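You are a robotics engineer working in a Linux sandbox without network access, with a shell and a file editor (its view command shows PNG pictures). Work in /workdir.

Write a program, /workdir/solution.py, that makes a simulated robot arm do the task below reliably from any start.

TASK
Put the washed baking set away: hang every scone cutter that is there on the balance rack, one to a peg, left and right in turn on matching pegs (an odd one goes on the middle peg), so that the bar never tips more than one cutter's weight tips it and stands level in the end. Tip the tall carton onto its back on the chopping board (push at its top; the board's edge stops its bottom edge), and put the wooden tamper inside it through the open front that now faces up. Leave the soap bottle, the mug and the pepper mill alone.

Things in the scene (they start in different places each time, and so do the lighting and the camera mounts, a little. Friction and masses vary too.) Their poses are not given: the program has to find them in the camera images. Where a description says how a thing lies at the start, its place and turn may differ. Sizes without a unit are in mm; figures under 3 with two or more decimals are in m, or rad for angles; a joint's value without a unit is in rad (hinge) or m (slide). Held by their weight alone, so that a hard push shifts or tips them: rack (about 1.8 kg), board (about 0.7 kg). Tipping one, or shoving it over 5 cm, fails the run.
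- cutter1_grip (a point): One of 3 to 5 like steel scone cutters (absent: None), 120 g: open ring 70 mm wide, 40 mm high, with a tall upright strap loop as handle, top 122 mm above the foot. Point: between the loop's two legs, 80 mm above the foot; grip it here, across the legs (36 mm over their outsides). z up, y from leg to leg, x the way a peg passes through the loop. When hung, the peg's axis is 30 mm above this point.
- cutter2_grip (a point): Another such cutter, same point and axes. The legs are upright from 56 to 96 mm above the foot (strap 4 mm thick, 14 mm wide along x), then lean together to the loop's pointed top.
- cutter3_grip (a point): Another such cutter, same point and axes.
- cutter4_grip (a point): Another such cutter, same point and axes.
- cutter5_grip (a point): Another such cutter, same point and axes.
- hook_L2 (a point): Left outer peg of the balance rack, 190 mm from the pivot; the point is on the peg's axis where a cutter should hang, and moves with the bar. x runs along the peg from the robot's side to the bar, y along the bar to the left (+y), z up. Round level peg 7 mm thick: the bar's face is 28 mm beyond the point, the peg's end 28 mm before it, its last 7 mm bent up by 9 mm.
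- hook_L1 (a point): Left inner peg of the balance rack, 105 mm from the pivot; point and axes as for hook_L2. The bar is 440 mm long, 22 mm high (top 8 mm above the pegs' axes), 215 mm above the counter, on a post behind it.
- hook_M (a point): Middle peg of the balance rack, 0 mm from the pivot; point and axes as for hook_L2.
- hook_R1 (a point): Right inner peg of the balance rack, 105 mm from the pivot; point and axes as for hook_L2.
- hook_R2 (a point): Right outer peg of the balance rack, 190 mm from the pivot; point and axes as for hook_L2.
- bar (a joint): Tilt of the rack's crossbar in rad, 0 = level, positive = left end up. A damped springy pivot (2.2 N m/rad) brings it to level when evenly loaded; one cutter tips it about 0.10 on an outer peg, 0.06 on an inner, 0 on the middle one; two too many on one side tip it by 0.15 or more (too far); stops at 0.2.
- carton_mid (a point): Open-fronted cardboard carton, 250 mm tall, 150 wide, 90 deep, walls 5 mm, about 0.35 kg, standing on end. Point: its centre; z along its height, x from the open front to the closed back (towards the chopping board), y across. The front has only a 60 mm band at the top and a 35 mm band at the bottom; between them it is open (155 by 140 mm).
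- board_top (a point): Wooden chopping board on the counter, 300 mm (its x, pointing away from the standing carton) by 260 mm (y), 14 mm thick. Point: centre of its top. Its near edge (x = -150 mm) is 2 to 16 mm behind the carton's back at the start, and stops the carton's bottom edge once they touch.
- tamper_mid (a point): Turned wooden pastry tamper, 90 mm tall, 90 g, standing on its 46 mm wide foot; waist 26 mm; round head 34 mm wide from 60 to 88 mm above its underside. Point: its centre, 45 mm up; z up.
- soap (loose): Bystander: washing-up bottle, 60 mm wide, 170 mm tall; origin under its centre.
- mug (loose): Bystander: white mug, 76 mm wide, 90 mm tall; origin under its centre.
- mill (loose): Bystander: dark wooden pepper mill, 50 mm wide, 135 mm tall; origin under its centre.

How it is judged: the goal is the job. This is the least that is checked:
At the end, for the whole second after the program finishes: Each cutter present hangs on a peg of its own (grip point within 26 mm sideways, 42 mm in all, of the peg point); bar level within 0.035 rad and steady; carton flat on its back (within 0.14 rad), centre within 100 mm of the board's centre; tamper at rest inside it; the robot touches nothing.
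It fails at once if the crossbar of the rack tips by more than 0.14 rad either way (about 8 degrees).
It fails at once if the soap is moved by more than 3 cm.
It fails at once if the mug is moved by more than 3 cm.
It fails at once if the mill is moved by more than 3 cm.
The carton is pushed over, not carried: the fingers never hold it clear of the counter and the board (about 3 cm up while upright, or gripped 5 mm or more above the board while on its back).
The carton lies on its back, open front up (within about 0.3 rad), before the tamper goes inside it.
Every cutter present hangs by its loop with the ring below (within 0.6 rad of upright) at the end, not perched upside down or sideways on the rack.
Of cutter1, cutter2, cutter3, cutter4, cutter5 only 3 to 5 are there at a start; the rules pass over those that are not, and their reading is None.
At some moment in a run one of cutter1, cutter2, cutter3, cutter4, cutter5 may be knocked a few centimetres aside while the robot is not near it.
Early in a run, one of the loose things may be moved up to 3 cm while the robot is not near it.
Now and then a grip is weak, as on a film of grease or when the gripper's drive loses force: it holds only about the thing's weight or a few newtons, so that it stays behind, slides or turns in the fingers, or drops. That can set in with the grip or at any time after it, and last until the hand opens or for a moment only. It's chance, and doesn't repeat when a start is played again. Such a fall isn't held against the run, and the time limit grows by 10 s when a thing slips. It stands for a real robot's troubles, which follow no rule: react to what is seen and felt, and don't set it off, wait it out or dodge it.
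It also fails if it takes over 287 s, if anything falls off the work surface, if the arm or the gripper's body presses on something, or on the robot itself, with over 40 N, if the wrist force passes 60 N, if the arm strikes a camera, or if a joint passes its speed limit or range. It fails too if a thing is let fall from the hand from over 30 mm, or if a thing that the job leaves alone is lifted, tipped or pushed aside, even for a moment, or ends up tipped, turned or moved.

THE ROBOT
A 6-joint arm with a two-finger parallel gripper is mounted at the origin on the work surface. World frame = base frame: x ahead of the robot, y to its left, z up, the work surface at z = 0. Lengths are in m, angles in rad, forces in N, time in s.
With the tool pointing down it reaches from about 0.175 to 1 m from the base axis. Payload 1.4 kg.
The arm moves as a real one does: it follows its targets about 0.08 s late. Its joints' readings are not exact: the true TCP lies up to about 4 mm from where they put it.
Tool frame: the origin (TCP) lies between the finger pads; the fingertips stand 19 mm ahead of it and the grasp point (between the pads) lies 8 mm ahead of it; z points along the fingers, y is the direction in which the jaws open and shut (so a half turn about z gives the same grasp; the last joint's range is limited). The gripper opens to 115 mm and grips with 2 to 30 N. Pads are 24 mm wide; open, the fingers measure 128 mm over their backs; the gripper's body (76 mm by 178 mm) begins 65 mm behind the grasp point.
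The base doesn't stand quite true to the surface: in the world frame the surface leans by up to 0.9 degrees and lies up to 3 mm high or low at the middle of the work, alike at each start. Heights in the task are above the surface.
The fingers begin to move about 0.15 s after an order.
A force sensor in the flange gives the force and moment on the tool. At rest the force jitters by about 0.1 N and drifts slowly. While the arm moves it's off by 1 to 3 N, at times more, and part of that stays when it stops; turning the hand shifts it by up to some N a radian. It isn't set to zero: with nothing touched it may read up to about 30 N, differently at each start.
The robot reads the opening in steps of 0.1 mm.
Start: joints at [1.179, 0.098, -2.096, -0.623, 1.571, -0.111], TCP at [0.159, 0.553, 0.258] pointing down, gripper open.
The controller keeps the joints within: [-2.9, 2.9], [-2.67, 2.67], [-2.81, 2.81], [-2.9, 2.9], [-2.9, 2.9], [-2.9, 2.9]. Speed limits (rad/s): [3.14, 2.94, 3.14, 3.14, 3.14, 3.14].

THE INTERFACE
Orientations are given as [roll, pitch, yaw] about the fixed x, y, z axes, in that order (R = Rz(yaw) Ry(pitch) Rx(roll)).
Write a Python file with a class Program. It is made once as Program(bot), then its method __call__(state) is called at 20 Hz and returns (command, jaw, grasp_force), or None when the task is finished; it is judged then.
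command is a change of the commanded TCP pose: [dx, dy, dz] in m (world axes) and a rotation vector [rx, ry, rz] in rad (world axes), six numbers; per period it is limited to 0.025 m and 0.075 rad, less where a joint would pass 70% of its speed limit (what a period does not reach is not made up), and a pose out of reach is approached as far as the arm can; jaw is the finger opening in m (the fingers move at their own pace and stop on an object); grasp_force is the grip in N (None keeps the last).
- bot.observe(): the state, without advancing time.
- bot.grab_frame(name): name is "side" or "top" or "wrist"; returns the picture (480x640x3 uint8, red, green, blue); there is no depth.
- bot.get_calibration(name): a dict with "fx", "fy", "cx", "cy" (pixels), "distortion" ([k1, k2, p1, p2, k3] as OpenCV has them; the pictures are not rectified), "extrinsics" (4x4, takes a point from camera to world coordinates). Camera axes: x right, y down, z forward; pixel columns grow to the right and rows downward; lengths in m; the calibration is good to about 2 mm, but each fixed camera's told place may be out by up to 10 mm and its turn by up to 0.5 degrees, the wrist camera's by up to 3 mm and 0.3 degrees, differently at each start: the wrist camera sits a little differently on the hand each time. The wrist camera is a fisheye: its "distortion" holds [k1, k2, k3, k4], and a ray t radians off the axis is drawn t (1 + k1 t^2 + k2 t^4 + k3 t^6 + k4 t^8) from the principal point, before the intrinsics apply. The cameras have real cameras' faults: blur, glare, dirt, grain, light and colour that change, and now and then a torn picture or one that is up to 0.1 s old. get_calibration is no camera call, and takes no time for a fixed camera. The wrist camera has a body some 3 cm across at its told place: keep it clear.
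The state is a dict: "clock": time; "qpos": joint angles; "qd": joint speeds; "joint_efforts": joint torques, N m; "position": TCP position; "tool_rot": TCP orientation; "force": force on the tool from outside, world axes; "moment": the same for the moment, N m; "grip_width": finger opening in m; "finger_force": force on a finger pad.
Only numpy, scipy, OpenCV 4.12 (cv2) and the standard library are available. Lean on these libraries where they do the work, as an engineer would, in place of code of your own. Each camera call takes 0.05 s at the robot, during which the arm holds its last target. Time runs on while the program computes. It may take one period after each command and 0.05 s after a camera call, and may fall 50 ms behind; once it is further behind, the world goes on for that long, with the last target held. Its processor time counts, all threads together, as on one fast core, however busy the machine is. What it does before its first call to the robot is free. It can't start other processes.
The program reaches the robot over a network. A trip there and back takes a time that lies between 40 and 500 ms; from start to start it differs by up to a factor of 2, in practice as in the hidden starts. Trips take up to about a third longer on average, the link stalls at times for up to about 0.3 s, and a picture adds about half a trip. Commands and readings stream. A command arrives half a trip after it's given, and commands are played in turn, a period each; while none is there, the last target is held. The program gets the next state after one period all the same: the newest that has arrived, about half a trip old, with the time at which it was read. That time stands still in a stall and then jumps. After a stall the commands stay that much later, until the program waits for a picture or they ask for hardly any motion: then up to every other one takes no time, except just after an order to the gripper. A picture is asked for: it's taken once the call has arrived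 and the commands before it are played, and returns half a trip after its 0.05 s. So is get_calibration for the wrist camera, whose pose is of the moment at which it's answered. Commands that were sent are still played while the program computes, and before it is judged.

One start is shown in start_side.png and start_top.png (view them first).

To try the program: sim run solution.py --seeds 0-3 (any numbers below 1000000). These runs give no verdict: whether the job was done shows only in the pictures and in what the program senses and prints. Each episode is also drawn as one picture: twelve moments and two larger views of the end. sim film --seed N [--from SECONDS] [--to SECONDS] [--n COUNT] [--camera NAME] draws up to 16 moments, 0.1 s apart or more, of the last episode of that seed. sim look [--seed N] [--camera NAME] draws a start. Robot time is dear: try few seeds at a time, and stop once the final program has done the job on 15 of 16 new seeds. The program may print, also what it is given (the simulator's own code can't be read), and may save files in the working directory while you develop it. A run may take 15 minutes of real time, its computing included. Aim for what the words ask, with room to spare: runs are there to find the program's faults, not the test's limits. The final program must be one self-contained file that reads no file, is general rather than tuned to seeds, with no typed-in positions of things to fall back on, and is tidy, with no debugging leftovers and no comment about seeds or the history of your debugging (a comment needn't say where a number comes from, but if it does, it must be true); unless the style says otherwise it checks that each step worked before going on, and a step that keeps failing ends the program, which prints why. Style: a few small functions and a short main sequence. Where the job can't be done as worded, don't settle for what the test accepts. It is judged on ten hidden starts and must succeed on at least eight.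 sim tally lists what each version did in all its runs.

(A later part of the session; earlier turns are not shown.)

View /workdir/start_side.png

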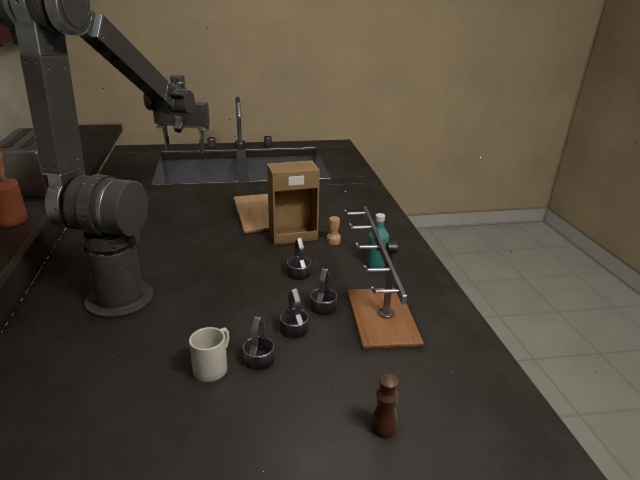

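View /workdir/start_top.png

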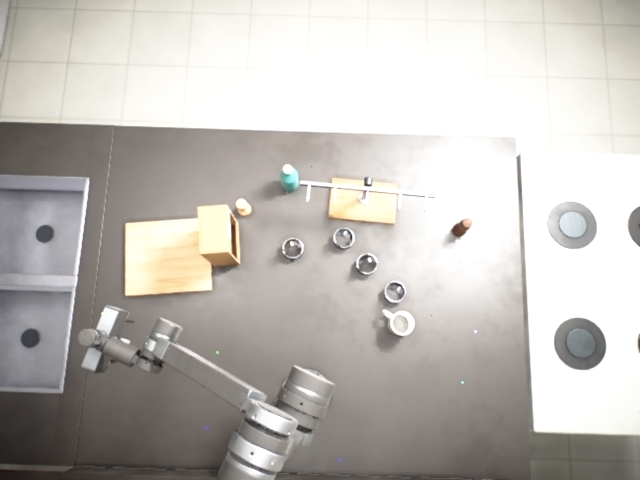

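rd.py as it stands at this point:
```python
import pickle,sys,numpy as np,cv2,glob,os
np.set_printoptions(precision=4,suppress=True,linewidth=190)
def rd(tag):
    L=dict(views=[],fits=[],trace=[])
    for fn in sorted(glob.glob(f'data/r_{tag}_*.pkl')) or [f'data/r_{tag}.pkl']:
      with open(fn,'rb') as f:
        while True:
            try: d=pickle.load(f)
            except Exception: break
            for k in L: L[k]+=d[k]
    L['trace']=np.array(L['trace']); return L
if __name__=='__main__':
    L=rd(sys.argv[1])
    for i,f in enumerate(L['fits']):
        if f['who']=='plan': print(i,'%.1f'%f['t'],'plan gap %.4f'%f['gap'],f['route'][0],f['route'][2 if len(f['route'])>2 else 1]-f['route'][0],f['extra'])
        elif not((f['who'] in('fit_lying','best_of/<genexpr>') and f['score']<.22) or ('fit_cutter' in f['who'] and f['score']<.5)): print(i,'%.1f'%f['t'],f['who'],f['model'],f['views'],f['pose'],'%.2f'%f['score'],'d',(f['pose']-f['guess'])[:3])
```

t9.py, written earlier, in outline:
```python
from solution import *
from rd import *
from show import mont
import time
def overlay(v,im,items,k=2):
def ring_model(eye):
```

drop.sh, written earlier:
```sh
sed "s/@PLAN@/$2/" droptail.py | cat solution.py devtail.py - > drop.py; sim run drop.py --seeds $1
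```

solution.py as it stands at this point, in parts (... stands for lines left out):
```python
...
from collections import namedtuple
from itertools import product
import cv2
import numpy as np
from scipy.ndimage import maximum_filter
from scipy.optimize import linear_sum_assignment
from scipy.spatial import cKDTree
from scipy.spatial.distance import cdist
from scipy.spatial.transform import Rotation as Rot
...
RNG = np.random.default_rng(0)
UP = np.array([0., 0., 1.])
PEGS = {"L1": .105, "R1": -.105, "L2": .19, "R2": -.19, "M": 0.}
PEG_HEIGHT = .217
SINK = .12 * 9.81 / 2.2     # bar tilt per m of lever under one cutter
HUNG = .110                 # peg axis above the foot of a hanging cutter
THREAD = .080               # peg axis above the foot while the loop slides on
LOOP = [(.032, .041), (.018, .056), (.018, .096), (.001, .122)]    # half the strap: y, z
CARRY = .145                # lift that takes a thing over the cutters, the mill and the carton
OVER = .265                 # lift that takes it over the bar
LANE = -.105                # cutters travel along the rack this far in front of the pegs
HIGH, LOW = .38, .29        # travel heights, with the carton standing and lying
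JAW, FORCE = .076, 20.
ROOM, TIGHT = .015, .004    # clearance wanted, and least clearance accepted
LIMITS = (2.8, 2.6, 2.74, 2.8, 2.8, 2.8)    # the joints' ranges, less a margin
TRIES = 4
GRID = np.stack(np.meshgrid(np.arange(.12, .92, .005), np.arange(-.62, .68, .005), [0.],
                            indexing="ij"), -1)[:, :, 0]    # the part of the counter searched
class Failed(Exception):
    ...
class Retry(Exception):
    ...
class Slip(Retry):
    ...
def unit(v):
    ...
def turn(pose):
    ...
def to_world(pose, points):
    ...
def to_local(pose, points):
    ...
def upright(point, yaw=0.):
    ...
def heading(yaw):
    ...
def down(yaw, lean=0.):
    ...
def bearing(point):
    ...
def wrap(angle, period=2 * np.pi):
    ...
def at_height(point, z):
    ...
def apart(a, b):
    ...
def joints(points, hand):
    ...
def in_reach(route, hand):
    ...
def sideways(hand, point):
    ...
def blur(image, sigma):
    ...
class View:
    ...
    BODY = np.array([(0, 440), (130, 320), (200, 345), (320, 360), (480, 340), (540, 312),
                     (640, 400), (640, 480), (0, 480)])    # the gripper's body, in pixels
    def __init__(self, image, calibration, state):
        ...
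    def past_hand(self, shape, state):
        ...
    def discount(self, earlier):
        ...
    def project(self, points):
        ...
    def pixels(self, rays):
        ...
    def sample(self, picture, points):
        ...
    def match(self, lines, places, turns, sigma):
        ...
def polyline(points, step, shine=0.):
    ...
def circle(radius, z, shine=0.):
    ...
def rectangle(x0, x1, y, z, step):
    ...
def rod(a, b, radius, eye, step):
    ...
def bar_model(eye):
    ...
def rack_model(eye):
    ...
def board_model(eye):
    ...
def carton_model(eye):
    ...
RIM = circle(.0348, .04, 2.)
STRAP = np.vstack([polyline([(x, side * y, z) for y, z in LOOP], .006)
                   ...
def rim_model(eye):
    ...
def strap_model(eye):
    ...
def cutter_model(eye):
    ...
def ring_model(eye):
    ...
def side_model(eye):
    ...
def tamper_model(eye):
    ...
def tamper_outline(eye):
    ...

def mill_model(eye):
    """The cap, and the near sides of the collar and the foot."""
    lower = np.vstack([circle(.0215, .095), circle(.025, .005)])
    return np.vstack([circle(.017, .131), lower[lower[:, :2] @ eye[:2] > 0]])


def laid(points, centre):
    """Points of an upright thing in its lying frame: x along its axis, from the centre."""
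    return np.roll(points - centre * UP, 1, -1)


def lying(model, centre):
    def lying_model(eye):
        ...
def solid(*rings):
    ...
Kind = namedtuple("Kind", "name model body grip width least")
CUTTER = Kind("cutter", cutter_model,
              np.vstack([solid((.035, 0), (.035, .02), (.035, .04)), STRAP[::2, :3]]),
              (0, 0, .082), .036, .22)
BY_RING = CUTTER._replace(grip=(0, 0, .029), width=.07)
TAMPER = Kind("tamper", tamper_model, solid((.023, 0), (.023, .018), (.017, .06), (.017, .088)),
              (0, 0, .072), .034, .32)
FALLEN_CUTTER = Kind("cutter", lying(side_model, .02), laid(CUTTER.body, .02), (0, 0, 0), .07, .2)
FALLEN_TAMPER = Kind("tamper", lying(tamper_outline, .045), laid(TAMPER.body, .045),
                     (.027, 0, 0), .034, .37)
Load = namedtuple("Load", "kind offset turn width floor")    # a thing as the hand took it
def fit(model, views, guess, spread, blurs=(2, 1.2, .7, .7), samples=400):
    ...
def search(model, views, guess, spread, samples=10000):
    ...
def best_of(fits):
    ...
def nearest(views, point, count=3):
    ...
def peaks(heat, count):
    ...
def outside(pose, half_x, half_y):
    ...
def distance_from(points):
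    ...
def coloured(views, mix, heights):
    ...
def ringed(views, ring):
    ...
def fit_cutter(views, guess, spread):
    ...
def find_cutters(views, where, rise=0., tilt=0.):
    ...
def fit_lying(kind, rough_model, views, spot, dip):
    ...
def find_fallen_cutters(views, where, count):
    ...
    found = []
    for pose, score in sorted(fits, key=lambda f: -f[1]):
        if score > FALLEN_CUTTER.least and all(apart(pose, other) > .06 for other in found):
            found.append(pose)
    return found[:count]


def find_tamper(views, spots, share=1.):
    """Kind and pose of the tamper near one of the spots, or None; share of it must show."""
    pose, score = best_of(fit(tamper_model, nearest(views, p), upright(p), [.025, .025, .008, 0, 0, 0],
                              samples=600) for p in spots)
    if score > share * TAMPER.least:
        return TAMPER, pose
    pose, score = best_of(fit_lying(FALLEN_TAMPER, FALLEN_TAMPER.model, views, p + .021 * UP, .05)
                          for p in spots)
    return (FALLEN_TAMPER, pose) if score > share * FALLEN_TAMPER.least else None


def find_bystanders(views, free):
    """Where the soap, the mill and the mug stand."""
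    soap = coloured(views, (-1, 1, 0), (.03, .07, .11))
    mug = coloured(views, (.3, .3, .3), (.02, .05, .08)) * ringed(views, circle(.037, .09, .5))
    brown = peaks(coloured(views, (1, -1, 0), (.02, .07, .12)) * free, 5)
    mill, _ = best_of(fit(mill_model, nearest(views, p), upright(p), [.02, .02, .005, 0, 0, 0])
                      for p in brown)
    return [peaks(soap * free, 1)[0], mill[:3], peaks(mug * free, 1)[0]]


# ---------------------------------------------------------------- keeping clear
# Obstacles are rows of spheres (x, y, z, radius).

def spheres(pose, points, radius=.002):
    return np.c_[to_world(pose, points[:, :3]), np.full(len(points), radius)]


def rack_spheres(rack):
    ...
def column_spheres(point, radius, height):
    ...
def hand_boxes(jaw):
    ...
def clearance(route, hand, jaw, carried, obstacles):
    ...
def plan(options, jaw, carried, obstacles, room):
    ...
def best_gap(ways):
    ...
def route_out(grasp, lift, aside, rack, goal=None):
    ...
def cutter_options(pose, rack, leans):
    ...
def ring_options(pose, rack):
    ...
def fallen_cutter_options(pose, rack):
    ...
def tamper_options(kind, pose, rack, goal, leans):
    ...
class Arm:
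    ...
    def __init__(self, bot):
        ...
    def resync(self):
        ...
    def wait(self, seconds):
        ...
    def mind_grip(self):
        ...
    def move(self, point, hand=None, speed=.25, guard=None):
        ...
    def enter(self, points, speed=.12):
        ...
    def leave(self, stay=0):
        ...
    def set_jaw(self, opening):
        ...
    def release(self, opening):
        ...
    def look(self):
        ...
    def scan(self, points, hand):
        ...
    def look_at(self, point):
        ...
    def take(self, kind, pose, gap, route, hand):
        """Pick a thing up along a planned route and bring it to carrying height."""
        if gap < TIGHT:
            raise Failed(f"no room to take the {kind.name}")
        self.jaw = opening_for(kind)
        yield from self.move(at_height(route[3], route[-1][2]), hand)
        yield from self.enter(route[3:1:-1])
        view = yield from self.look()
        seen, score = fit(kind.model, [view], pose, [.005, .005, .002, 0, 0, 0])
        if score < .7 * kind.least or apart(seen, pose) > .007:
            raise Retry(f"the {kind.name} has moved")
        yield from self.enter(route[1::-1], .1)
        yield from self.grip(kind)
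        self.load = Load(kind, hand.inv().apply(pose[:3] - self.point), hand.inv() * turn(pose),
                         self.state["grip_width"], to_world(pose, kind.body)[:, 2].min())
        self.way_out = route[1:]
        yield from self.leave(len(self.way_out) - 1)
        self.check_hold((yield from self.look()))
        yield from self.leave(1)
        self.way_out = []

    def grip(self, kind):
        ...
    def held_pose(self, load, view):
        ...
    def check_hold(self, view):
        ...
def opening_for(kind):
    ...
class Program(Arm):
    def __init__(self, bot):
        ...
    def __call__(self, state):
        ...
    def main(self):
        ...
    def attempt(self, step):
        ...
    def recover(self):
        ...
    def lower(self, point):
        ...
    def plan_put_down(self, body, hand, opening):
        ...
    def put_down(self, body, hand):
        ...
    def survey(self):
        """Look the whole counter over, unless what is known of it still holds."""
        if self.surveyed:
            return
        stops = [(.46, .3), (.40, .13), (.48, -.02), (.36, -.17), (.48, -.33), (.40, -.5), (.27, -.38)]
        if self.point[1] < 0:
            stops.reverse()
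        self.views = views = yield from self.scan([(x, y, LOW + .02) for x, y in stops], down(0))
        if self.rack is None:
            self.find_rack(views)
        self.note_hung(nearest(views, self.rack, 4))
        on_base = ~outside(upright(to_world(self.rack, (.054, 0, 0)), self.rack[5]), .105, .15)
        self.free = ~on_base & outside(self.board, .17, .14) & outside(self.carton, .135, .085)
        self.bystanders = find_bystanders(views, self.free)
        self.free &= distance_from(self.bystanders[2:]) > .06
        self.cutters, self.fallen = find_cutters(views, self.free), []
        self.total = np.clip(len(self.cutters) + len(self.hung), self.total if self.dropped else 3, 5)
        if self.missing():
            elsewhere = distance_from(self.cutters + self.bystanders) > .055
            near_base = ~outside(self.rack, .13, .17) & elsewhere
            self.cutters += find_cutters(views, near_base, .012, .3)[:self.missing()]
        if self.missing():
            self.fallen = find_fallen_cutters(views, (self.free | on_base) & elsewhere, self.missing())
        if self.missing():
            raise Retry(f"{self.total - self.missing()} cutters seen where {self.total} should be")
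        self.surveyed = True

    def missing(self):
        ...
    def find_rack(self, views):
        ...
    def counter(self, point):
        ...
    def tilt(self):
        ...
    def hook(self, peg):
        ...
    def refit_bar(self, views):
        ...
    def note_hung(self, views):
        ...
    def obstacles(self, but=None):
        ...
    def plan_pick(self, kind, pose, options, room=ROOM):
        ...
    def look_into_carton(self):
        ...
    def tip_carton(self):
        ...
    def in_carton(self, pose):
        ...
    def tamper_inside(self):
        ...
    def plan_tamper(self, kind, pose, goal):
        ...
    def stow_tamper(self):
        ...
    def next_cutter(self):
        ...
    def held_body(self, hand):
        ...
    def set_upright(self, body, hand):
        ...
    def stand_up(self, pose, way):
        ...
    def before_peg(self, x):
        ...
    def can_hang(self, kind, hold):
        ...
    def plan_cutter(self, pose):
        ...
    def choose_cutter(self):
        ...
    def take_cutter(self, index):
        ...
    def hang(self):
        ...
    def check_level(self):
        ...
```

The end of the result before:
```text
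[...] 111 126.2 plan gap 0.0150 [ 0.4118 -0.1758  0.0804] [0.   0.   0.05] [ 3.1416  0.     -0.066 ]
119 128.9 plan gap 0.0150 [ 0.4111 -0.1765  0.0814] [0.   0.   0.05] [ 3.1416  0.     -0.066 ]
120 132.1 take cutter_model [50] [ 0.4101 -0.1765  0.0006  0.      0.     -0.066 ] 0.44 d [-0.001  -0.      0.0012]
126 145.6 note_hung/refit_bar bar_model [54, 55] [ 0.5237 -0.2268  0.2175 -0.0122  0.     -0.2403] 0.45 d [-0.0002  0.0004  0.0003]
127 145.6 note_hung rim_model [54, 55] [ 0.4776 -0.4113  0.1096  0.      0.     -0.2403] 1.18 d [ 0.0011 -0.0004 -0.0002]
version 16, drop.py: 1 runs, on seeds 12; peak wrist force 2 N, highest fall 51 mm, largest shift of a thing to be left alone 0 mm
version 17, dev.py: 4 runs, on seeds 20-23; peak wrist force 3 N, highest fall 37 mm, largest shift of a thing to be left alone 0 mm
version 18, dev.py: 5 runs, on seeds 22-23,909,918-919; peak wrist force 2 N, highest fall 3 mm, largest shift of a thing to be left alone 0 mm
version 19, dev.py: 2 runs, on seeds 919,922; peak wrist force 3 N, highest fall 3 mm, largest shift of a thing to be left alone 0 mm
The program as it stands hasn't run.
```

```bash
cd /workdir && python3 - <<'E'
from rd import *
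for tag in [14290035,15340258,16270126,15290396,15570015,15490018,12500324,14540173,14870184,15860315,16040303,12800264,14070112]:
    B=np.array([f['pose'] for f in rd(tag)['fits'] if f['who']=='bystanders'])
    print(tag,len(B),np.ptp(B,axis=0))
E
time bash drop.sh 909 "{2: 5.0}"
```

```text
14290035 2 [0.     0.     0.0002 0.0001 0.     0.    ]
15340258 2 [0.     0.005  0.     0.0002 0.     0.005 ]
16270126 2 [0.015 0.025 0.    0.005 0.025 0.01 ]
15290396 2 [0.    0.    0.005 0.    0.    0.   ]
15570015 2 [0.    0.005 0.005 0.005 0.    0.   ]
15490018 4 [0.01 0.   0.   0.   0.   0.  ]
12500324 2 [0. 0. 0. 0. 0. 0.]
14540173 2 [0.005 0.005 0.    0.    0.    0.   ]
14870184 4 [0.    0.    0.005 0.005 0.    0.   ]
15860315 3 [0.005 0.    0.005 0.    0.005 0.   ]
16040303 1 [0. 0. 0. 0. 0. 0.]
12800264 2 [0. 0. 0. 0. 0. 0.]
14070112 2 [0. 0. 0. 0. 0. 0.]
seed 909: ran (177.99 s, 7.73 s of it while the program computed)
  peaks (forces smoothed over 0.04 s; joint_speed as a share of its limit): {'wrist_N': 2.64, 'joint_speed': 0.46}
  printed:
    tag 15290396
    DROP cutter 67.3167 [ 0.4085 -0.0499  0.2358]
    next_cutter, 68 s: the cutter slipped
    Done: carton tipped, tamper inside, cutters on L1 R1 M
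seed 909 drawn, picture: /workdir/pics/film_36_909.png
1 run

real	2m28.748s
user	0m0.032s
sys	0m0.012s
```

```bash
cd /workdir && python3 rd.py 15290396 | grep -E "plan|take|note_hung|set_upright" | head -40; cat > t24.py <<'E'
from t9 import *
L=rd(16270126);B=[f for f in L['fits'] if f['who']=='bystanders'];print([f['pose'] for f in B])
T=np.array([d['st']['clock'] for d in L['views']]);out=[]
for f in B:
    ii=np.flatnonzero(T<=f['t']+.01)[-7:];V=[L['views'][i] for i in ii];W=[View(d['im'],d['cal'],d['st']) for d in V]
    for k,(r,h) in ((0,(.03,.17)),(2,(.038,.09))):
      p=np.r_[f['pose'][2*k:2*k+2],0]
      for v in nearest(W,p,3):
        im=overlay(v,V[W.index(v)]['im'],[(lambda e:np.vstack([rod((0,0,0),(0,0,h),r,e,.015),circle(r,h)]),upright(p))],2)
        im=cv2.copyMakeBorder(im,200,200,200,200,0);c=(v.project(p[None]+.07*UP)[0]*2+200).astype(int)
        im=im[c[1]-150:c[1]+150,c[0]-150:c[0]+150];out.append(np.uint8(255*(im/255)**.6))
mont(out,6,'a.png')
E
python3 t24.py
```

View /workdir/a.png

```text
9 29.8 note_hung/refit_bar bar_model [8, 9, 7, 11] [ 0.5135 -0.1578  0.2176 -0.0057  0.     -0.0228] 0.55 d [0. 0. 0.]
32 29.8 plan gap 0.0096 [0.68   0.1486 0.0695] [0.   0.   0.05] [3.1416 0.     1.7152]
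33 29.8 plan gap 0.0150 [0.68   0.1486 0.0695] [0.   0.   0.05] [ 3.1416 -0.3    -1.2848]
34 38.0 take tamper_model [12] [0.6801 0.1434 0.0006 0.     0.     0.    ] 0.65 d [ 0.0001 -0.0053  0.0031]
45 52.4 plan gap 0.0021 [ 0.4856 -0.4491  0.0839] [0.   0.   0.05] [ 3.1416 -0.2    -0.33  ]
46 52.4 plan gap 0.0150 [ 0.4856 -0.4491  0.0839] [-0.0378  0.013   0.01  ] [ 3.1416 -0.6    -0.33  ]
54 57.7 plan gap 0.0150 [ 0.4374 -0.4733  0.0847] [0.   0.   0.05] [ 3.1416  0.     -0.3036]
55 60.9 take cutter_model [19] [ 0.4377 -0.4734  0.0035  0.      0.     -0.3036] 0.67 d [ 0.0003 -0.0001  0.0009]
58 81.6 note_hung/refit_bar bar_model [25, 24, 26, 22] [ 0.5135 -0.1578  0.2171 -0.0057  0.     -0.0229] 0.57 d [ 0.      0.     -0.0005]
59 81.6 note_hung rim_model [26, 25] [ 0.5337 -0.0548  0.1076  0.      0.     -0.0229] 0.29 d [ 0.0198 -0.0021  0.0011]
72 81.6 plan gap 0.0094 [0.5513 0.116  0.0781] [0.0398 0.0037 0.01  ] [3.1416 0.3    0.0924]
79 85.4 plan gap 0.0071 [0.5507 0.1158 0.0796] [0.0399 0.0026 0.01  ] [3.1416 0.3    0.066 ]
80 85.4 plan gap 0.0150 [0.5507 0.1158 0.0796] [0.0399 0.0026 0.05  ] [3.1416 0.6    0.066 ]
81 89.3 take cutter_model [31] [ 0.5497  0.1149 -0.0031  0.      0.      0.066 ] 0.85 d [-0.0011 -0.001  -0.0007]
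84 97.0 plan gap 0.0150 [0.375  0.165  0.0868] [ 0.0399 -0.0425  0.2032] [-3.1416  0.6     0.066 ]
85 97.0 plan gap 0.0150 [0.375 0.13  0.087] [ 0.0399 -0.0075  0.203 ] [-3.1416  0.6    -1.2837]
86 105.3 set_upright/fit_cutter rim_model [34, 33] [ 0.3741  0.167  -0.0037  0.      0.      0.    ] 1.79 d [-0.0009  0.002  -0.0025]
93 107.7 plan gap 0.0150 [0.3742 0.1671 0.0805] [0.   0.   0.05] [3.1416 0.     0.066 ]
94 110.8 take cutter_model [37] [ 0.3736  0.1658 -0.0017  0.      0.      0.066 ] 0.65 d [-0.0006 -0.0014 -0.0002]
100 124.1 note_hung/refit_bar bar_model [41, 42] [ 0.5144 -0.157   0.2177 -0.0647  0.     -0.0221] 0.60 d [-0.0002  0.0003  0.0002]
101 124.1 note_hung rim_model [41, 42] [ 0.5157 -0.0536  0.101   0.      0.     -0.0221] 1.34 d [ 0.001  -0.0015  0.0001]
102 124.1 plan gap 0.0150 [ 0.4196 -0.1059  0.0838] [0.   0.   0.05] [ 3.1416 -0.2    -0.0924]
110 126.4 plan gap 0.0150 [ 0.4184 -0.1104  0.0812] [0.   0.   0.05] [ 3.1416 -0.2    -0.1452]
111 129.6 take cutter_model [45] [ 0.418  -0.1112 -0.0001  0.      0.     -0.1452] 0.74 d [-0.0004 -0.0008  0.0006]
117 142.6 note_hung/refit_bar bar_model [49, 50] [ 0.5129 -0.158   0.2179 -0.0084  0.     -0.0179] 0.59 d [ 0.0007  0.0003 -0.0002]
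118 142.6 note_hung rim_model [49, 50] [ 0.5091 -0.2625  0.1091  0.      0.     -0.0179] 1.24 d [0.     0.0005 0.0003]
119 153.5 note_hung/refit_bar bar_model [54, 53, 55, 51] [ 0.5135 -0.1578  0.2175 -0.0101  0.     -0.0234] 0.52 d [ 0.0006  0.0002 -0.0004]
132 153.5 plan gap 0.0150 [ 0.3732 -0.2391  0.0833] [0.   0.   0.05] [3.1416 0.     0.0132]
140 158.7 plan gap 0.0150 [ 0.3739 -0.239   0.0818] [0.   0.   0.05] [3.1416 0.     0.0396]
141 161.8 take cutter_model [60] [ 0.3736 -0.239   0.0008  0.      0.      0.0396] 0.63 d [-0.0003  0.      0.001 ]
147 174.2 note_hung/refit_bar bar_model [64, 65] [ 0.5137 -0.1578  0.2178 -0.0094  0.     -0.0198] 0.57 d [ 0.      0.0008 -0.0006]
148 174.2 note_hung rim_model [64, 65] [ 0.5117 -0.1583  0.1078  0.      0.     -0.0198] 1.11 d [ 0.     -0.0005 -0.    ]
[array([ 0.655,  0.16 ,  0.59 , -0.46 ,  0.165, -0.33 ]), array([ 0.67 ,  0.185,  0.59 , -0.465,  0.19 , -0.34 ])]
```

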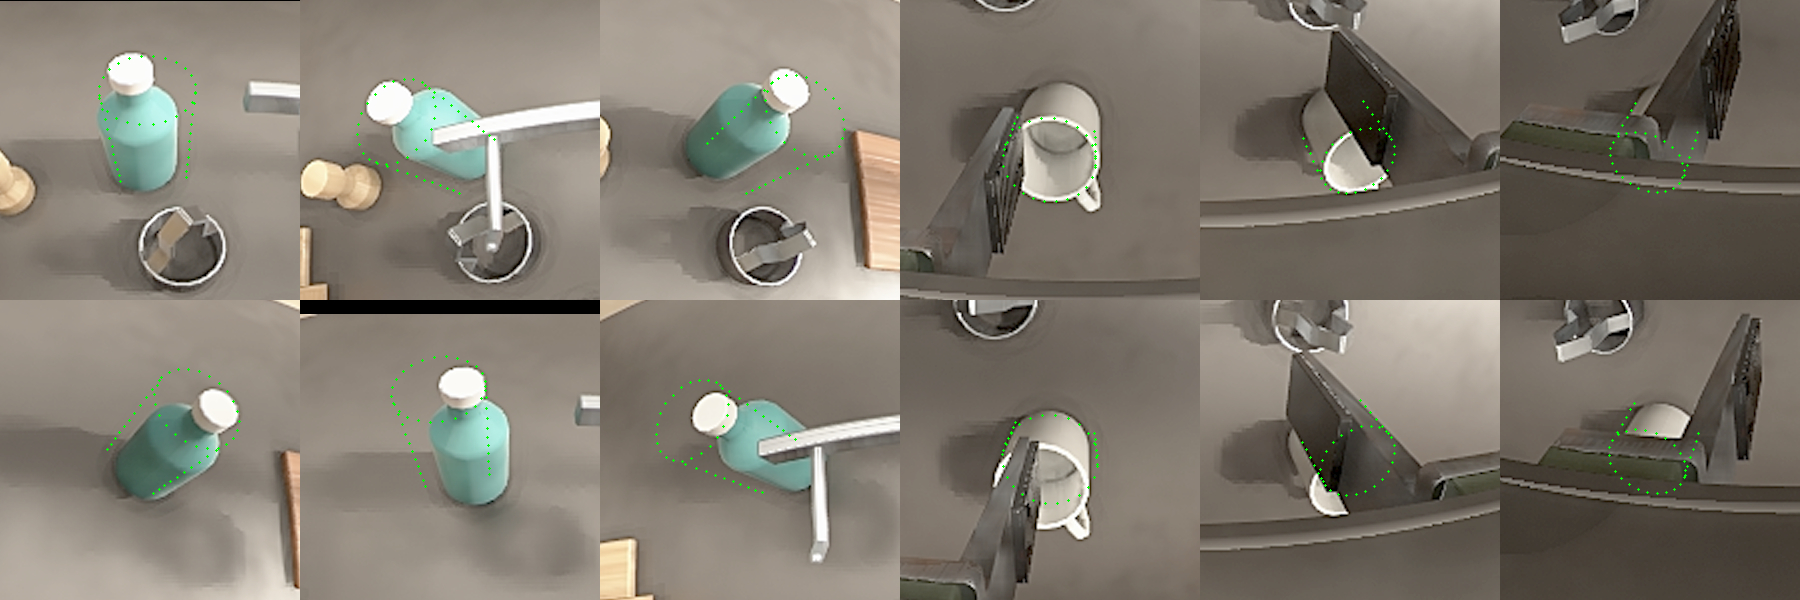

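```bash
cd /workdir && cat > t23.py <<'E'
from solution import *
import pickle,time
np.set_printoptions(precision=3,suppress=True,linewidth=190)
D=pickle.load(open('data/sv0.pkl','rb'))+pickle.load(open('data/sv1.pkl','rb'))
S=[]
def soap_model(eye): return np.vstack([circle(.0135,.168),rod((0,0,.005),(0,0,.11),.03,eye,.012)])
for tag,V,free,b in D:
    W=[View(d['im'],d['cal'],d['st']) for d in V]
    p=upright(np.r_[b[0],0]);N=nearest(W,p)
    q,s=fit(soap_model,N,p,[.03,.03,.005,0,0,0],(4,2,1.2,.7),800);S.append((N,q));print(tag,q[:3],s,(q-p)[:2])
rs=np.arange(.009,.02,.001);zs=np.arange(.15,.18,.003)
M=np.array([[np.mean([v.match(circle(r,z),q[None,:3],np.eye(3)[None],.7)[0] for N,q in S for v in N]) for r in rs] for z in zs])
print(rs);[print('%.3f'%z,(m*100).round().astype(int)) for z,m in zip(zs,M)]
for z in np.arange(0,.14,.015): print('%.3f'%z,np.array([np.mean([v.match(rod((0,0,z),(0,0,z+.015),r,to_local(q,v.eye),.008),q[None,:3],np.eye(3)[None],.7)[0] for N,q in S for v in N]) for r in np.arange(.024,.034,.001)]))
E
python3 t23.py
```

```text
14290035 [ 0.771  0.022 -0.002] 0.47234568 [-0.009  0.007]
16270126 [0.673 0.17  0.002] 0.65595764 [0.018 0.01 ]
15290396 [0.815 0.072 0.   ] 0.49118686 [0.015 0.007]
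15570015 [0.748 0.113 0.001] 0.57476264 [0.023 0.003]
15490018 [0.78  0.062 0.002] 0.527705 [ 0.005 -0.003]
12500324 [0.792 0.085 0.   ] 0.5820369 [-0.003 -0.015]
14540173 [0.831 0.051 0.   ] 0.45824108 [0.016 0.006]
14870184 [0.826 0.07  0.   ] 0.23935173 [-0.014 -0.005]
15860315 [ 0.821 -0.007  0.005] 0.32844195 [ 0.006 -0.012]
16040303 [0.8   0.057 0.001] 0.44545794 [-0.     0.012]
12800264 [0.801 0.065 0.001] 0.41282913 [ 0.006 -0.015]
14070112 [0.777 0.18  0.003] 0.5377912 [ 0.012 -0.005]
[0.009 0.01  0.011 0.012 0.013 0.014 0.015 0.016 0.017 0.018 0.019]
0.150 [10 12 13 13 11  7  3 -2 -6 -8 -9]
0.153 [ 3  5  8 11 13 13 11  6  1 -3 -4]
0.156 [ 0  0  1  4  8 12 13 12  9  6  4]
0.159 [ 4  3  2  3  4  8 11 13 14 15 14]
0.162 [10 10 10 11 11 13 14 16 16 17 16]
0.165 [10 14 18 23 27 28 26 22 17 14 11]
0.168 [ 9 14 22 30 37 38 35 27 19 12  7]
0.171 [11 15 20 24 28 29 27 23 18 13  9]
0.174 [12 13 13 12 12 12 12 13 13 12 10]
0.177 [6 5 3 2 2 2 2 3 4 6 7]
0.000 [0.18  0.225 0.281 0.342 0.4   0.444 0.452 0.417 0.343 0.26  0.188]
0.015 [0.203 0.252 0.312 0.381 0.45  0.504 0.521 0.481 0.393 0.285 0.191]
0.030 [0.188 0.243 0.311 0.386 0.46  0.521 0.542 0.504 0.413 0.294 0.184]
0.045 [0.155 0.212 0.28  0.361 0.444 0.515 0.548 0.512 0.416 0.286 0.17 ]
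0.060 [0.097 0.164 0.246 0.341 0.44  0.525 0.566 0.529 0.426 0.288 0.164]
0.075 [-0.009  0.052  0.14   0.259  0.391  0.511  0.582  0.558  0.45   0.307  0.176]
0.090 [0.026 0.072 0.154 0.267 0.403 0.522 0.578 0.532 0.407 0.261 0.141]
0.105 [0.026 0.084 0.156 0.225 0.266 0.264 0.221 0.154 0.09  0.042 0.013]
0.120 [-0.052 -0.038 -0.031 -0.03  -0.035 -0.042 -0.047 -0.048 -0.047 -0.045 -0.045]
0.135 [-0.065 -0.065 -0.063 -0.06  -0.059 -0.061 -0.064 -0.068 -0.069 -0.068 -0.067]
```

```bash
cd /workdir && python3 - <<'E'
s=open('solution.py').read()
def rep(a,b):
    global s
    assert s.count(a)==1,(s.count(a),a)
    s=s.replace(a,b)
def between(a,b,new):
    global s
    i=s.index(a);j=s.index(b,i)
    s=s[:i]+new+s[j:]
rep('''def laid(points''','''def soap_model(eye):
    return np.vstack([circle(.0137, .168), rod((0, 0, .005), (0, 0, .105), .03, eye, .012)])


def laid(points''')
between('def find_bystanders','# ---------------------------------------------------------------- keeping','''def fit_standing(model, views, spots):
    """The best fit of a round upright thing near any of the spots."""
    return best_of(fit(model, nearest(views, p), upright(p), [.025, .025, .007, 0, 0, 0], samples=600)
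                   for p in spots)


def find_tamper(views, spots, share=1.):
    """Kind and pose of the tamper near one of the spots, or None; share of it must show."""
    pose, score = fit_standing(tamper_model, views, spots)
    if score > share * TAMPER.least:
        return TAMPER, pose
    pose, score = best_of(fit_lying(FALLEN_TAMPER, FALLEN_TAMPER.model, views, p + .021 * UP, .05)
                          for p in spots)
    return (FALLEN_TAMPER, pose) if score > share * FALLEN_TAMPER.least else None


def find_bystanders(views, free):
    """Where the soap, the mill and the mug stand."""
    green = coloured(views, (-1, 1, 0), (.03, .07, .11))
    brown = coloured(views, (1, -1, 0), (.02, .07, .12))
    mug = coloured(views, (.3, .3, .3), (.02, .05, .08)) * ringed(views, circle(.037, .09, .5))
    soap, _ = fit_standing(soap_model, views, peaks(green * free, 1))
    mill, _ = fit_standing(mill_model, views, peaks(brown * free, 5))
    return [soap[:3], mill[:3], peaks(mug * free, 1)[0]]


''')
i=s.index('def find_tamper(');j=s.index('def fit_standing(');s=s[:i]+s[j:]
rep('(.40, -.5), (.27, -.38)]','(.40, -.5), (.23, -.4)]')
rep('''[view], pose, [.005, .005, .002, 0, 0, 0])
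        if score < .7 * kind.least or apart(seen, pose) > .007:''','''[view], pose, [.008, .008, .002, 0, 0, 0])
        if score < .7 * kind.least or apart(seen, pose) > .009:''')
open('solution.py','w').write(s)
E
awk 'length>104{print FILENAME":"FNR": "length}' solution.py; sed -n 585,1130p solution.py
```

```text
solution.py:288: 112
solution.py:567: 106
solution.py:718: 105
solution.py:930: 105
solution.py:954: 108
solution.py:972: 108
solution.py:984: 109
solution.py:1008: 108
solution.py:1071: 105
solution.py:1093: 105
solution.py:1114: 108
    for lean, swing in product(leans, swings):
        yaw = bearing(pose) + swing
        for lift, back in ((.05, 0), (.05, .05), (.03, .1)):
            aside = -np.copysign(back, lean) * heading(yaw)
            yield route_out(grasp, lift, aside, rack, goal), down(yaw, lean)


# ---------------------------------------------------------------- the arm

class Arm:
    """Motions, looks and grips. They are generators that yield one command a period."""

    def __init__(self, bot):
        self.bot = bot
        self.jaw, self.load, self.way_out = JAW, None, []

    def resync(self):
        self.hand = Rot.from_euler("xyz", self.state["tool_rot"])
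        self.point = self.state["position"] + self.hand.apply(.008 * UP)

    def wait(self, seconds):
        for _ in range(round(seconds * 20)):
            yield np.zeros(6), self.jaw, FORCE

    def mind_grip(self):
        if self.load and abs(self.state["grip_width"] - self.load.width) > .002:
            raise Slip(f"the {self.load.kind.name} slipped")

    def move(self, point, hand=None, speed=.25, guard=None):
        """Take the grasp point there in a straight line, minding the grip and the force."""
        hand = self.hand if hand is None else hand
        shift, spin = point - self.point, (hand * self.hand.inv()).as_rotvec()
        shares = np.linspace(0, 1, 11)[:, None]
        path = joints(self.point + shares * shift, Rot.from_rotvec(shares * spin) * self.hand)
        seconds = max(np.linalg.norm(shift) / speed, np.linalg.norm(spin) / .8,
                      10 * np.abs(np.diff(path, axis=0)).max() / 1.2)
        if seconds < .005:
            return
        t = np.linspace(0, 1, int(20 * (seconds + .3)))
        force = self.state["force"]
        for share in np.diff(t * t * (3 - 2 * t)):
            self.mind_grip()
            if guard and np.linalg.norm(self.state["force"] - force) > guard:
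                raise Retry("the hand ran into something")
            before = self.hand.apply(.008 * UP)
            self.point = self.point + share * shift
            self.hand = Rot.from_rotvec(share * spin) * self.hand
            tcp_shift = share * shift + before - self.hand.apply(.008 * UP)
            yield np.r_[tcp_shift, share * spin], self.jaw, FORCE

    def enter(self, points, speed=.12):
        """Go into a tight place, noting the way back."""
        for point in points:
            self.way_out.insert(0, self.point)
            yield from self.move(point, speed=speed, guard=8)

    def leave(self, stay=0):
        """Go back the way the hand came, but for the last few points."""
        while len(self.way_out) > stay:
            yield from self.move(self.way_out[0], speed=.12)
            del self.way_out[0]

    def set_jaw(self, opening):
        self.jaw = opening
        for _ in range(60):
            yield from self.wait(.05)
            squeezing = opening == 0 and self.state["finger_force"] > .2
            if squeezing or abs(self.state["grip_width"] - opening) < .002:
                break
        yield from self.wait(.25)

    def release(self, opening):
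        self.load = None
        yield from self.set_jaw(opening)

    def look(self):
        yield from self.wait(.3)
        image = np.mean([self.bot.grab_frame("wrist") for _ in range(2)], 0)
        calibration = self.bot.get_calibration("wrist")
        self.state = self.bot.observe()
        if np.linalg.norm(self.state["position"] + self.hand.apply(.008 * UP) - self.point) > .006:
            self.resync()
            raise Retry("the arm is not where it was sent")
        return View(image, calibration, self.state)

    def scan(self, points, hand):
        views = []
        for point in points:
            yield from self.move(np.asarray(point), hand)
            views.append((yield from self.look()))
        return views

    def look_at(self, point):
        """Two views from above a point."""
        behind = at_height(point, LOW) - (.07, 0, 0)
        return (yield from self.scan([behind + (0, y, 0) for y in (.04, -.04)], down(0)))

    def take(self, kind, pose, gap, route, hand):
        """Pick a thing up along a planned route and bring it to carrying height."""
        if gap < TIGHT:
            raise Failed(f"no room to take the {kind.name}")
        self.jaw = opening_for(kind)
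        yield from self.move(at_height(route[3], route[-1][2]), hand)
        yield from self.enter(route[3:1:-1])
        view = yield from self.look()
        seen, score = fit(kind.model, [view], pose, [.008, .008, .002, 0, 0, 0])
        if score < .7 * kind.least or apart(seen, pose) > .009:
            raise Retry(f"the {kind.name} has moved")
        yield from self.enter(route[1::-1], .1)
        yield from self.grip(kind)
        self.load = Load(kind, hand.inv().apply(pose[:3] - self.point), hand.inv() * turn(pose),
                         self.state["grip_width"], to_world(pose, kind.body)[:, 2].min())
        self.way_out = route[1:]
        yield from self.leave(len(self.way_out) - 1)
        self.check_hold((yield from self.look()))
        yield from self.leave(1)
        self.way_out = []

    def grip(self, kind):
        """Close the fingers, and take a new hold if the grip feels weak."""
        for _ in range(TRIES):
            yield from self.set_jaw(0)
            width, force = self.state["grip_width"], self.state["finger_force"]
            if abs(width - kind.width) > .004:
                raise Retry(f"the fingers closed to {width * 1000:.0f} mm on the {kind.name}")
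            if force > FORCE / 2:
                return
            print(f"weak grip on the {kind.name}: {force:.1f} N")
            yield from self.set_jaw(opening_for(kind))
        raise Retry(f"no firm grip on the {kind.name}")

    def held_pose(self, load, view):
        """Pose of the thing in the hand, and how far it has slid down since it was taken."""
        taken = np.r_[self.point + self.hand.apply(load.offset), (self.hand * load.turn).as_euler("xyz")]
        close = fit(load.kind.model, [view], taken, [.006, .006, .004, 0, 0, 0])
        slid = fit(load.kind.model, [view], taken - (0, 0, .015, 0, 0, 0),
                   [.006, .006, .017, 0, .08, 0], samples=1800)
        pose, score = slid if slid[1] > 1.5 * close[1] else close    # part of an outline fits too
        if score < .7 * load.kind.least:
            return taken, 0.
        pose[2] = min(pose[2], taken[2])
        return pose, taken[2] - pose[2]

    def check_hold(self, view):
        self.mind_grip()
        pose, slide = self.held_pose(self.load, view)
        if slide > .01:
            raise Slip(f"the {self.load.kind.name} slid {slide * 1000:.0f} mm")
        return pose


def opening_for(kind):
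    return min(kind.width + .04, .094)


# ---------------------------------------------------------------- the job

class Program(Arm):
    def __init__(self, bot):
        super().__init__(bot)
        self.steps = self.main()
        self.board = self.rack = self.peg = None
        self.surveyed, self.dropped, self.total = False, False, 3
        self.cutters, self.fallen, self.bystanders, self.hung = [], [], [], {}

    def __call__(self, state):
        self.state = state
        try:
            return next(self.steps, None)
        except Failed as why:
            print("Stopped:", why)
            return None

    def main(self):
        self.resync()
        yield from self.attempt(self.tip_carton)
        yield from self.attempt(self.stow_tamper)
        while len(self.hung) < self.total:
            yield from self.attempt(self.next_cutter)
        yield from self.attempt(self.check_level)
        print("Done: carton tipped, tamper inside, cutters on", *self.hung)

    def attempt(self, step):
        for tries in range(TRIES):
            try:
                if tries:
                    yield from self.recover()
                return (yield from step())
            except Retry as why:
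                print(f"{step.__name__}, {self.state['clock']:.0f} s: {why}")
        raise Failed(f"{step.__name__} went wrong {TRIES} times")

    def recover(self):
        """Put down what is still in the hand and get clear."""
        load, self.load, self.surveyed = self.load, None, False
        self.dropped |= load is not None
        if load:
            yield from self.wait(.4)
            yield from self.set_jaw(0)
        if load and self.state["grip_width"] > .012 and self.state["finger_force"] > .2:
            pose, _ = self.held_pose(load, (yield from self.look()))
            body = to_world(pose, load.kind.body) - self.point
            height = self.point[2] + body[:, 2].min() - load.floor
            if height > .055:
                yield from self.leave(1)
                yield from self.put_down(body, self.hand)
            else:
                yield from self.lower(self.point - max(0, height - .002) * UP)
        if self.jaw == 0:
            yield from self.release(max(self.state["grip_width"] + .025, .058))
        yield from self.leave()
        yield from self.move(at_height(self.point, max(self.point[2], LOW)))

    def lower(self, point):
        """Go down to the point, or until the thing held meets the surface."""
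        if self.point[2] - point[2] > .06:
            yield from self.move(point + .03 * UP, speed=.12, guard=8)
        try:
            yield from self.move(point, speed=.04, guard=6)
        except Retry:
            yield from self.move(self.point + .003 * UP)

    def plan_put_down(self, body, hand, opening):
        """A way to open counter in front of the rack; body is the load about the grasp point."""
        obstacles = self.obstacles()
        x, y, _ = to_local(upright(self.rack[:3], self.rack[5]), GRID.reshape(-1, 3)).T
        in_front = ((x < LANE - .04) & (np.abs(y) < .45)).reshape(self.free.shape)
        usable = self.free & in_front & (np.abs(np.linalg.norm(GRID, axis=-1) - .5) < .13)
        cost = distance_from([self.point]) + 5 * (.15 - distance_from(obstacles)).clip(0)
        rest = .006 - body[:, 2].min()
        routes = [[at_height(p, self.counter(p) + rest), at_height(p, LOW), at_height(self.point, LOW)]
                  for p in GRID[usable][np.argsort(cost[usable])[:1200:30]]]
        return best_gap(plan(((route, swing * hand) for route in routes), opening, swing.apply(body),
                             obstacles, ROOM)
                        for swing in (Rot.identity(), sideways(hand, self.point)))

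    def put_down(self, body, hand):
        opening = self.state["grip_width"] + .025
        gap, route, hand = self.plan_put_down(body, hand, opening)
        if gap < TIGHT:
            raise Failed("no room to put the thing held down")
        self.way_out = []
        yield from self.move(route[2], speed=.15)
        yield from self.move(route[1], hand, speed=.15)
        yield from self.lower(route[0])
        yield from self.release(opening)
        yield from self.move(route[1])
        return route[0]

    # ------------------------------------------------------------ what is where

    def survey(self):
        """Look the whole counter over, unless what is known of it still holds."""
        if self.surveyed:
            return
        stops = [(.46, .3), (.40, .13), (.48, -.02), (.36, -.17), (.48, -.33), (.40, -.5), (.23, -.4)]
        if self.point[1] < 0:
            stops.reverse()
        self.views = views = yield from self.scan([(x, y, LOW + .02) for x, y in stops], down(0))
        if self.rack is None:
            self.find_rack(views)
        self.note_hung(nearest(views, self.rack, 4))
        on_base = ~outside(upright(to_world(self.rack, (.054, 0, 0)), self.rack[5]), .105, .15)
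        self.free = ~on_base & outside(self.board, .17, .14) & outside(self.carton, .135, .085)
        self.bystanders = find_bystanders(views, self.free)
        self.free &= distance_from(self.bystanders[2:]) > .06
        self.cutters, self.fallen = find_cutters(views, self.free), []
        self.total = np.clip(len(self.cutters) + len(self.hung), self.total if self.dropped else 3, 5)
        if self.missing():
            elsewhere = distance_from(self.cutters + self.bystanders) > .055
            near_base = ~outside(self.rack, .13, .17) & elsewhere
            self.cutters += find_cutters(views, near_base, .012, .3)[:self.missing()]
        if self.missing():
            self.fallen = find_fallen_cutters(views, (self.free | on_base) & elsewhere, self.missing())
        if self.missing():
            raise Retry(f"{self.total - self.missing()} cutters seen where {self.total} should be")
        self.surveyed = True

    def missing(self):
        return max(0, self.total - len(self.cutters) - len(self.fallen) - len(self.hung))

    def find_rack(self, views):
        guess = upright((.62, -.15, PEG_HEIGHT))
        rack, _ = search(rack_model, nearest(views, guess, 4), guess, [.18, .3, 0, 0, 0, .55], 25000)
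        rack, score = fit(bar_model, nearest(views, rack, 4), rack, [.005, .005, .005, .02, 0, .02])
        if score < .3:
            raise Retry("no rack in sight")
        self.rack = self.level_rack = rack

    def counter(self, point):
        """Height of the counter, which leans as the unloaded bar does."""
        rack = self.level_rack
        return rack[2] - PEG_HEIGHT + rack[3] * to_local(rack, point)[1]

    def tilt(self):
        return self.rack[3] - self.level_rack[3]

    def hook(self, peg):
        """Where on a peg to hang: at its middle, unless a bystander is close by."""
        places = to_world(self.rack, [(x, PEGS[peg], 0) for x in (-.002, -.011, .012)])
        return max(places, key=lambda p: min([.075] + [apart(p, b) for b in self.bystanders]))

    def refit_bar(self, views):
        rack, score = fit(bar_model, views, self.rack, [.003, .003, .003, .13, 0, .006], samples=800)
        if score < .25:
            raise Retry("the bar is not where it was")
        self.rack = rack

    def note_hung(self, views):
        """Read the bar's tilt, and see whether a cutter hangs on the peg last worked at."""
        self.refit_bar(views)
        if self.peg and self.peg not in self.hung:
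            guess = upright(self.hook(self.peg) - HUNG * UP, self.rack[5])
            pose, score = fit(rim_model, nearest(views, guess, 2), guess, [.02, .012, .006, 0, 0, 0])
            if score > .5:
                self.hung[self.peg] = pose

    def obstacles(self, but=None):
        sizes = ((.036, .17), (.03, .135), (.05, .09))
        return np.vstack(
            [rack_spheres(self.rack), spheres(self.board, board_model(UP)),
             spheres(self.carton, carton_model(np.array([-1., 0, 0])), .004)]
            + [column_spheres(point, *size) for point, size in zip(self.bystanders, sizes)]
            + [spheres(c, CUTTER.body) for c in self.cutters + list(self.hung.values()) if c is not but]
            + [spheres(c, FALLEN_CUTTER.body) for c in self.fallen if c is not but])

    def plan_pick(self, kind, pose, options, room=ROOM):
        carried = turn(pose).apply(kind.body - kind.grip)
        return plan(options, opening_for(kind), carried, self.obstacles(pose), room)

    # ------------------------------------------------------------ carton

    def look_into_carton(self):
        return (yield from self.look_at(to_world(self.board, (-.07, 0, 0))))

    def tip_carton(self):
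        yield from self.move(at_height(self.point, HIGH))
        views = yield from self.scan([(.36, .48, HIGH), (.44, .25, HIGH), (.38, 0, HIGH)], down(0))
        if self.board is None:
            board, score = search(board_model, views[:2], upright((.45, .4, .014), np.pi / 2),
                                  [.25, .3, 0, 0, 0, .6], 20000)
            if score < .45:
                raise Retry("no board in sight")
            self.board = board
        yaw = self.board[5]
        carton, score = search(carton_model, views, upright(to_world(self.board, (-.204, 0, .115)), yaw),
                               [.09, .03, 0, 0, 0, .2], 3000)
        if score > .35:
            start, end = (to_world(carton, (x, 0, .118)) for x in (-.08, .09))
            yield from self.move(at_height(start, HIGH), down(carton[5]))
            yield from self.enter([start])
            yield from self.move(end, speed=.05, guard=12)
            yield from self.wait(.5)
            self.way_out = []
            yield from self.move(at_height(end, LOW))
        self.empty = yield from self.look_into_carton()
        guess = np.r_[to_world(self.board, (-.06, 0, .049)), 0, np.pi / 2, yaw]
        self.carton, score = search(carton_model, self.empty, guess, [.07, .08, 0, 0, 0, .3], 4000)
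        if score < .4:
            raise Retry("the carton does not lie on its back")
        if apart(self.carton, self.board) > .1:
            raise Failed("the carton fell too far from the board's middle")

    # ------------------------------------------------------------ tamper

    def in_carton(self, pose):
        return (np.abs(to_local(self.carton, pose[:3] + .015 * UP)) < (.045, .07, .12)).all()

    def tamper_inside(self):
        floor = [to_world(self.carton, (.04, y, z)) for y, z in product((-.025, .025), (-.06, -.012, .035))]
        views = yield from self.look_into_carton()
        for view, earlier in zip(views, self.empty):
            view.discount(earlier)
        found = find_tamper(views, floor, .6)
        return found and self.in_carton(found[1])

    def plan_tamper(self, kind, pose, goal):
        for leans, room in (((0,), 2 * ROOM), ((0, .3, -.3, .6, -.6, -.85), ROOM)):
            way = self.plan_pick(kind, pose, tamper_options(kind, pose, self.rack, goal, leans), room)
            if way[0] >= ROOM:
                break
        return way

    def stow_tamper(self):
        yield from self.survey()
        wood = coloured(self.views, (1.3, .2, -1), (.02, .04, .07))
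        beside = ~outside(self.board, .17, .14) & outside(self.carton, .135, .085)
        found = find_tamper(self.views, [*peaks(wood * self.free, 8), *peaks(wood * beside, 3) + .014 * UP])
        if not found or self.in_carton(found[1]):
            if (yield from self.tamper_inside()):    # it may have dropped in
                return
            raise Retry("no tamper in sight")
        kind, pose = found
        floor = to_world(self.carton, (.038, 0, -.012))
        yield from self.take(kind, pose, *self.plan_tamper(kind, pose, floor))
        hand, above = self.hand, .003
        if kind is FALLEN_TAMPER:    # lengthwise, and from high enough for the hand to clear the rim
            swing = wrap(self.carton[5] - hand.as_euler("xyz")[2], np.pi)
            hand, above = Rot.from_euler("z", swing) * hand, .014
        yield from self.move(at_height(floor - hand.apply(self.load.offset), self.point[2]), hand, speed=.18)
        pose = self.check_hold((yield from self.look()))
        drop = to_world(pose, kind.body)[:, 2].min() - floor[2] - above
        yield from self.lower(self.point - drop * UP)
        yield from self.release(.06)
        yield from self.move(at_height(self.point, LOW))
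        if not (yield from self.tamper_inside()):
            raise Retry("the tamper is not in the carton")

    # ------------------------------------------------------------ cutters

    def next_cutter(self):
        """Hang one cutter, after standing up any fallen one that can be reached."""
        yield from self.survey()
        for _ in range(2):
            for pose in self.fallen[:1]:
                way = self.plan_pick(FALLEN_CUTTER, pose, fallen_cutter_options(pose, self.rack))
                if way[0] >= TIGHT or not self.cutters:
                    yield from self.stand_up(self.fallen.pop(0), way)
        if not self.cutters:
            raise Retry("no cutter is standing")
        order = ["L1", "R1", "L2", "R2"][:self.total - self.total % 2] + ["M"]
        self.peg = next(peg for peg in order if peg not in self.hung)
        yield from self.take_cutter(self.choose_cutter())
        if not self.can_hang(self.load.kind, self.load.turn):    # set it down in the open for a better grip
            yield from self.set_upright(self.held_body(self.hand), self.hand)
            yield from self.take_cutter(-1)
        if not self.can_hang(self.load.kind, self.load.turn):
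            raise Retry("the peg is out of reach with this grip")
        yield from self.hang()

    def held_body(self, hand):
        return hand.apply(self.load.offset + self.load.turn.apply(self.load.kind.body))

    def set_upright(self, body, hand):
        spot = yield from self.put_down(body, hand)
        pose = fit_cutter((yield from self.look_at(spot)), upright(at_height(spot, self.counter(spot))),
                          [.025, .025, .003, 0, 0, 0])
        if pose is None:
            raise Retry("the cutter did not stay upright")
        self.cutters.append(pose)

    def stand_up(self, pose, way):
        """Take a lying cutter by its ring and turn the hand until it comes down on its foot.

        If the hand had no room to lean towards the loop, the cutter is only laid down in the
        open. Either way the hand ends up leaning sideways, which keeps the wrist link high.
        """
        yield from self.take(FALLEN_CUTTER, pose, *way)
        loop, hand = heading(pose[5]), sideways(self.hand, self.point) * self.hand
        if -self.hand.apply(UP) @ loop > .3:
            camera = np.sign(self.hand.apply((1, 0, 0)) @ loop)
            hand = down(bearing(hand.apply((0, 1, 0))) + np.pi / 2, .8 * camera)
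            yield from self.set_upright(self.held_body(hand), hand)
            return
        spot = yield from self.put_down(self.held_body(hand), hand)
        views = yield from self.look_at(spot)
        pose, score = fit_lying(FALLEN_CUTTER, lying(ring_model, .02), views, spot, .1)
        if score < FALLEN_CUTTER.least:
            raise Retry("the cutter has rolled away")
        self.fallen.append(pose)

    def before_peg(self, x):
        return at_height(self.hook(self.peg), self.rack[2] + .01) + x * heading(self.rack[5])

    def can_hang(self, kind, hold):
        """Whether a cutter that is held so can be seen and brought to the peg."""
        hand = Rot.from_euler("z", self.rack[5]) * hold.inv()
        return (kind is CUTTER and -.35 < (down(0) * hold.inv()).as_rotvec()[1] < .65
                and in_reach([self.before_peg(LANE), self.before_peg(0)], hand))

    def plan_cutter(self, pose):
        """At best a grip that also serves for hanging, else any that gets the cutter out."""
        leans, ways = (0, .2, .4, -.3, .6, -.6, .85), []
        good = [lean for lean in leans if self.can_hang(CUTTER, down(0, lean).inv())]
        others = [lean for lean in leans if lean not in good]
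        for kind, options in ((CUTTER, cutter_options(pose, self.rack, good)),
                              (CUTTER, cutter_options(pose, self.rack, others)),
                              (BY_RING, ring_options(pose, self.rack))):
            ways.append((*self.plan_pick(kind, pose, options), kind))
            if ways[-1][0] >= 2 * TIGHT:
                break
        return best_gap(ways)

    def choose_cutter(self):
        """Those that hanging cutters would get in the way of go first."""
        full = np.vstack([spheres(upright(self.hook(peg) - HUNG * UP), CUTTER.body) for peg in PEGS])
        self.cutters.sort(key=lambda c: cdist(to_world(c, [(0, -.07, .17), (.05, 0, .2), (0, .07, .17)]),
                                              full[:, :3]).min())
        return next((i for i, c in enumerate(self.cutters) if self.plan_cutter(c)[0] >= 2 * TIGHT), 0)

    def take_cutter(self, index):
        self.jaw = JAW
        seen = find_cutters((yield from self.look_at(self.cutters[index])), self.free)
        shifts = cdist(np.reshape(seen, (-1, 6))[:, :2], np.array(self.cutters)[:, :2])
        for new, old in zip(*linear_sum_assignment(shifts.clip(0, .12))):
            if shifts[new, old] < .12:
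                self.cutters[old] = seen[new]
        pose = self.cutters.pop(index)
        *way, kind = self.plan_cutter(pose)
        yield from self.take(kind, pose, *way)

    def hang(self):
        peg = self.peg
        yaw, inward = self.rack[5], heading(self.rack[5])
        views = yield from self.scan([self.before_peg(x) for x in (LANE, -.075)],
                                     Rot.from_euler("z", yaw) * self.load.turn.inv())
        self.refit_bar(views)
        pose = self.check_hold(views[1])
        threaded, seated = (self.point + self.hook(peg) - to_world(pose, z * UP) for z in (THREAD, HUNG))
        yield from self.move(threaded - .073 * inward, speed=.1)
        try:
            yield from self.enter([threaded], .07)
            yield from self.move(seated - (.7 * SINK * PEGS[peg] ** 2 - .002) * UP, speed=.04)
        except Slip:
            if to_local(self.rack, self.point)[0] < -.018:    # not yet over the peg
                raise
        self.way_out = []
        yield from self.release(.058)
        yield from self.move(at_height(self.point, LOW), speed=.1)
        self.note_hung((yield from self.scan([at_height(self.before_peg(x), LOW) for x in (-.07, -.13)],
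                                             down(yaw))))
        if peg not in self.hung:
            self.dropped = True
            raise Retry(f"no cutter hangs on peg {peg}")
        if len(self.hung) == 2:    # count again, as the count decides the remaining pegs
            self.surveyed = False

    def check_level(self):
        above = at_height(self.rack, LOW) - .1 * heading(self.rack[5])
        self.refit_bar((yield from self.scan([above + (0, y, 0) for y in (-.06, .06)], down(self.rack[5]))))
        if abs(self.tilt()) > .035:
            raise Retry(f"the bar tilts by {self.tilt():.3f} rad")
```

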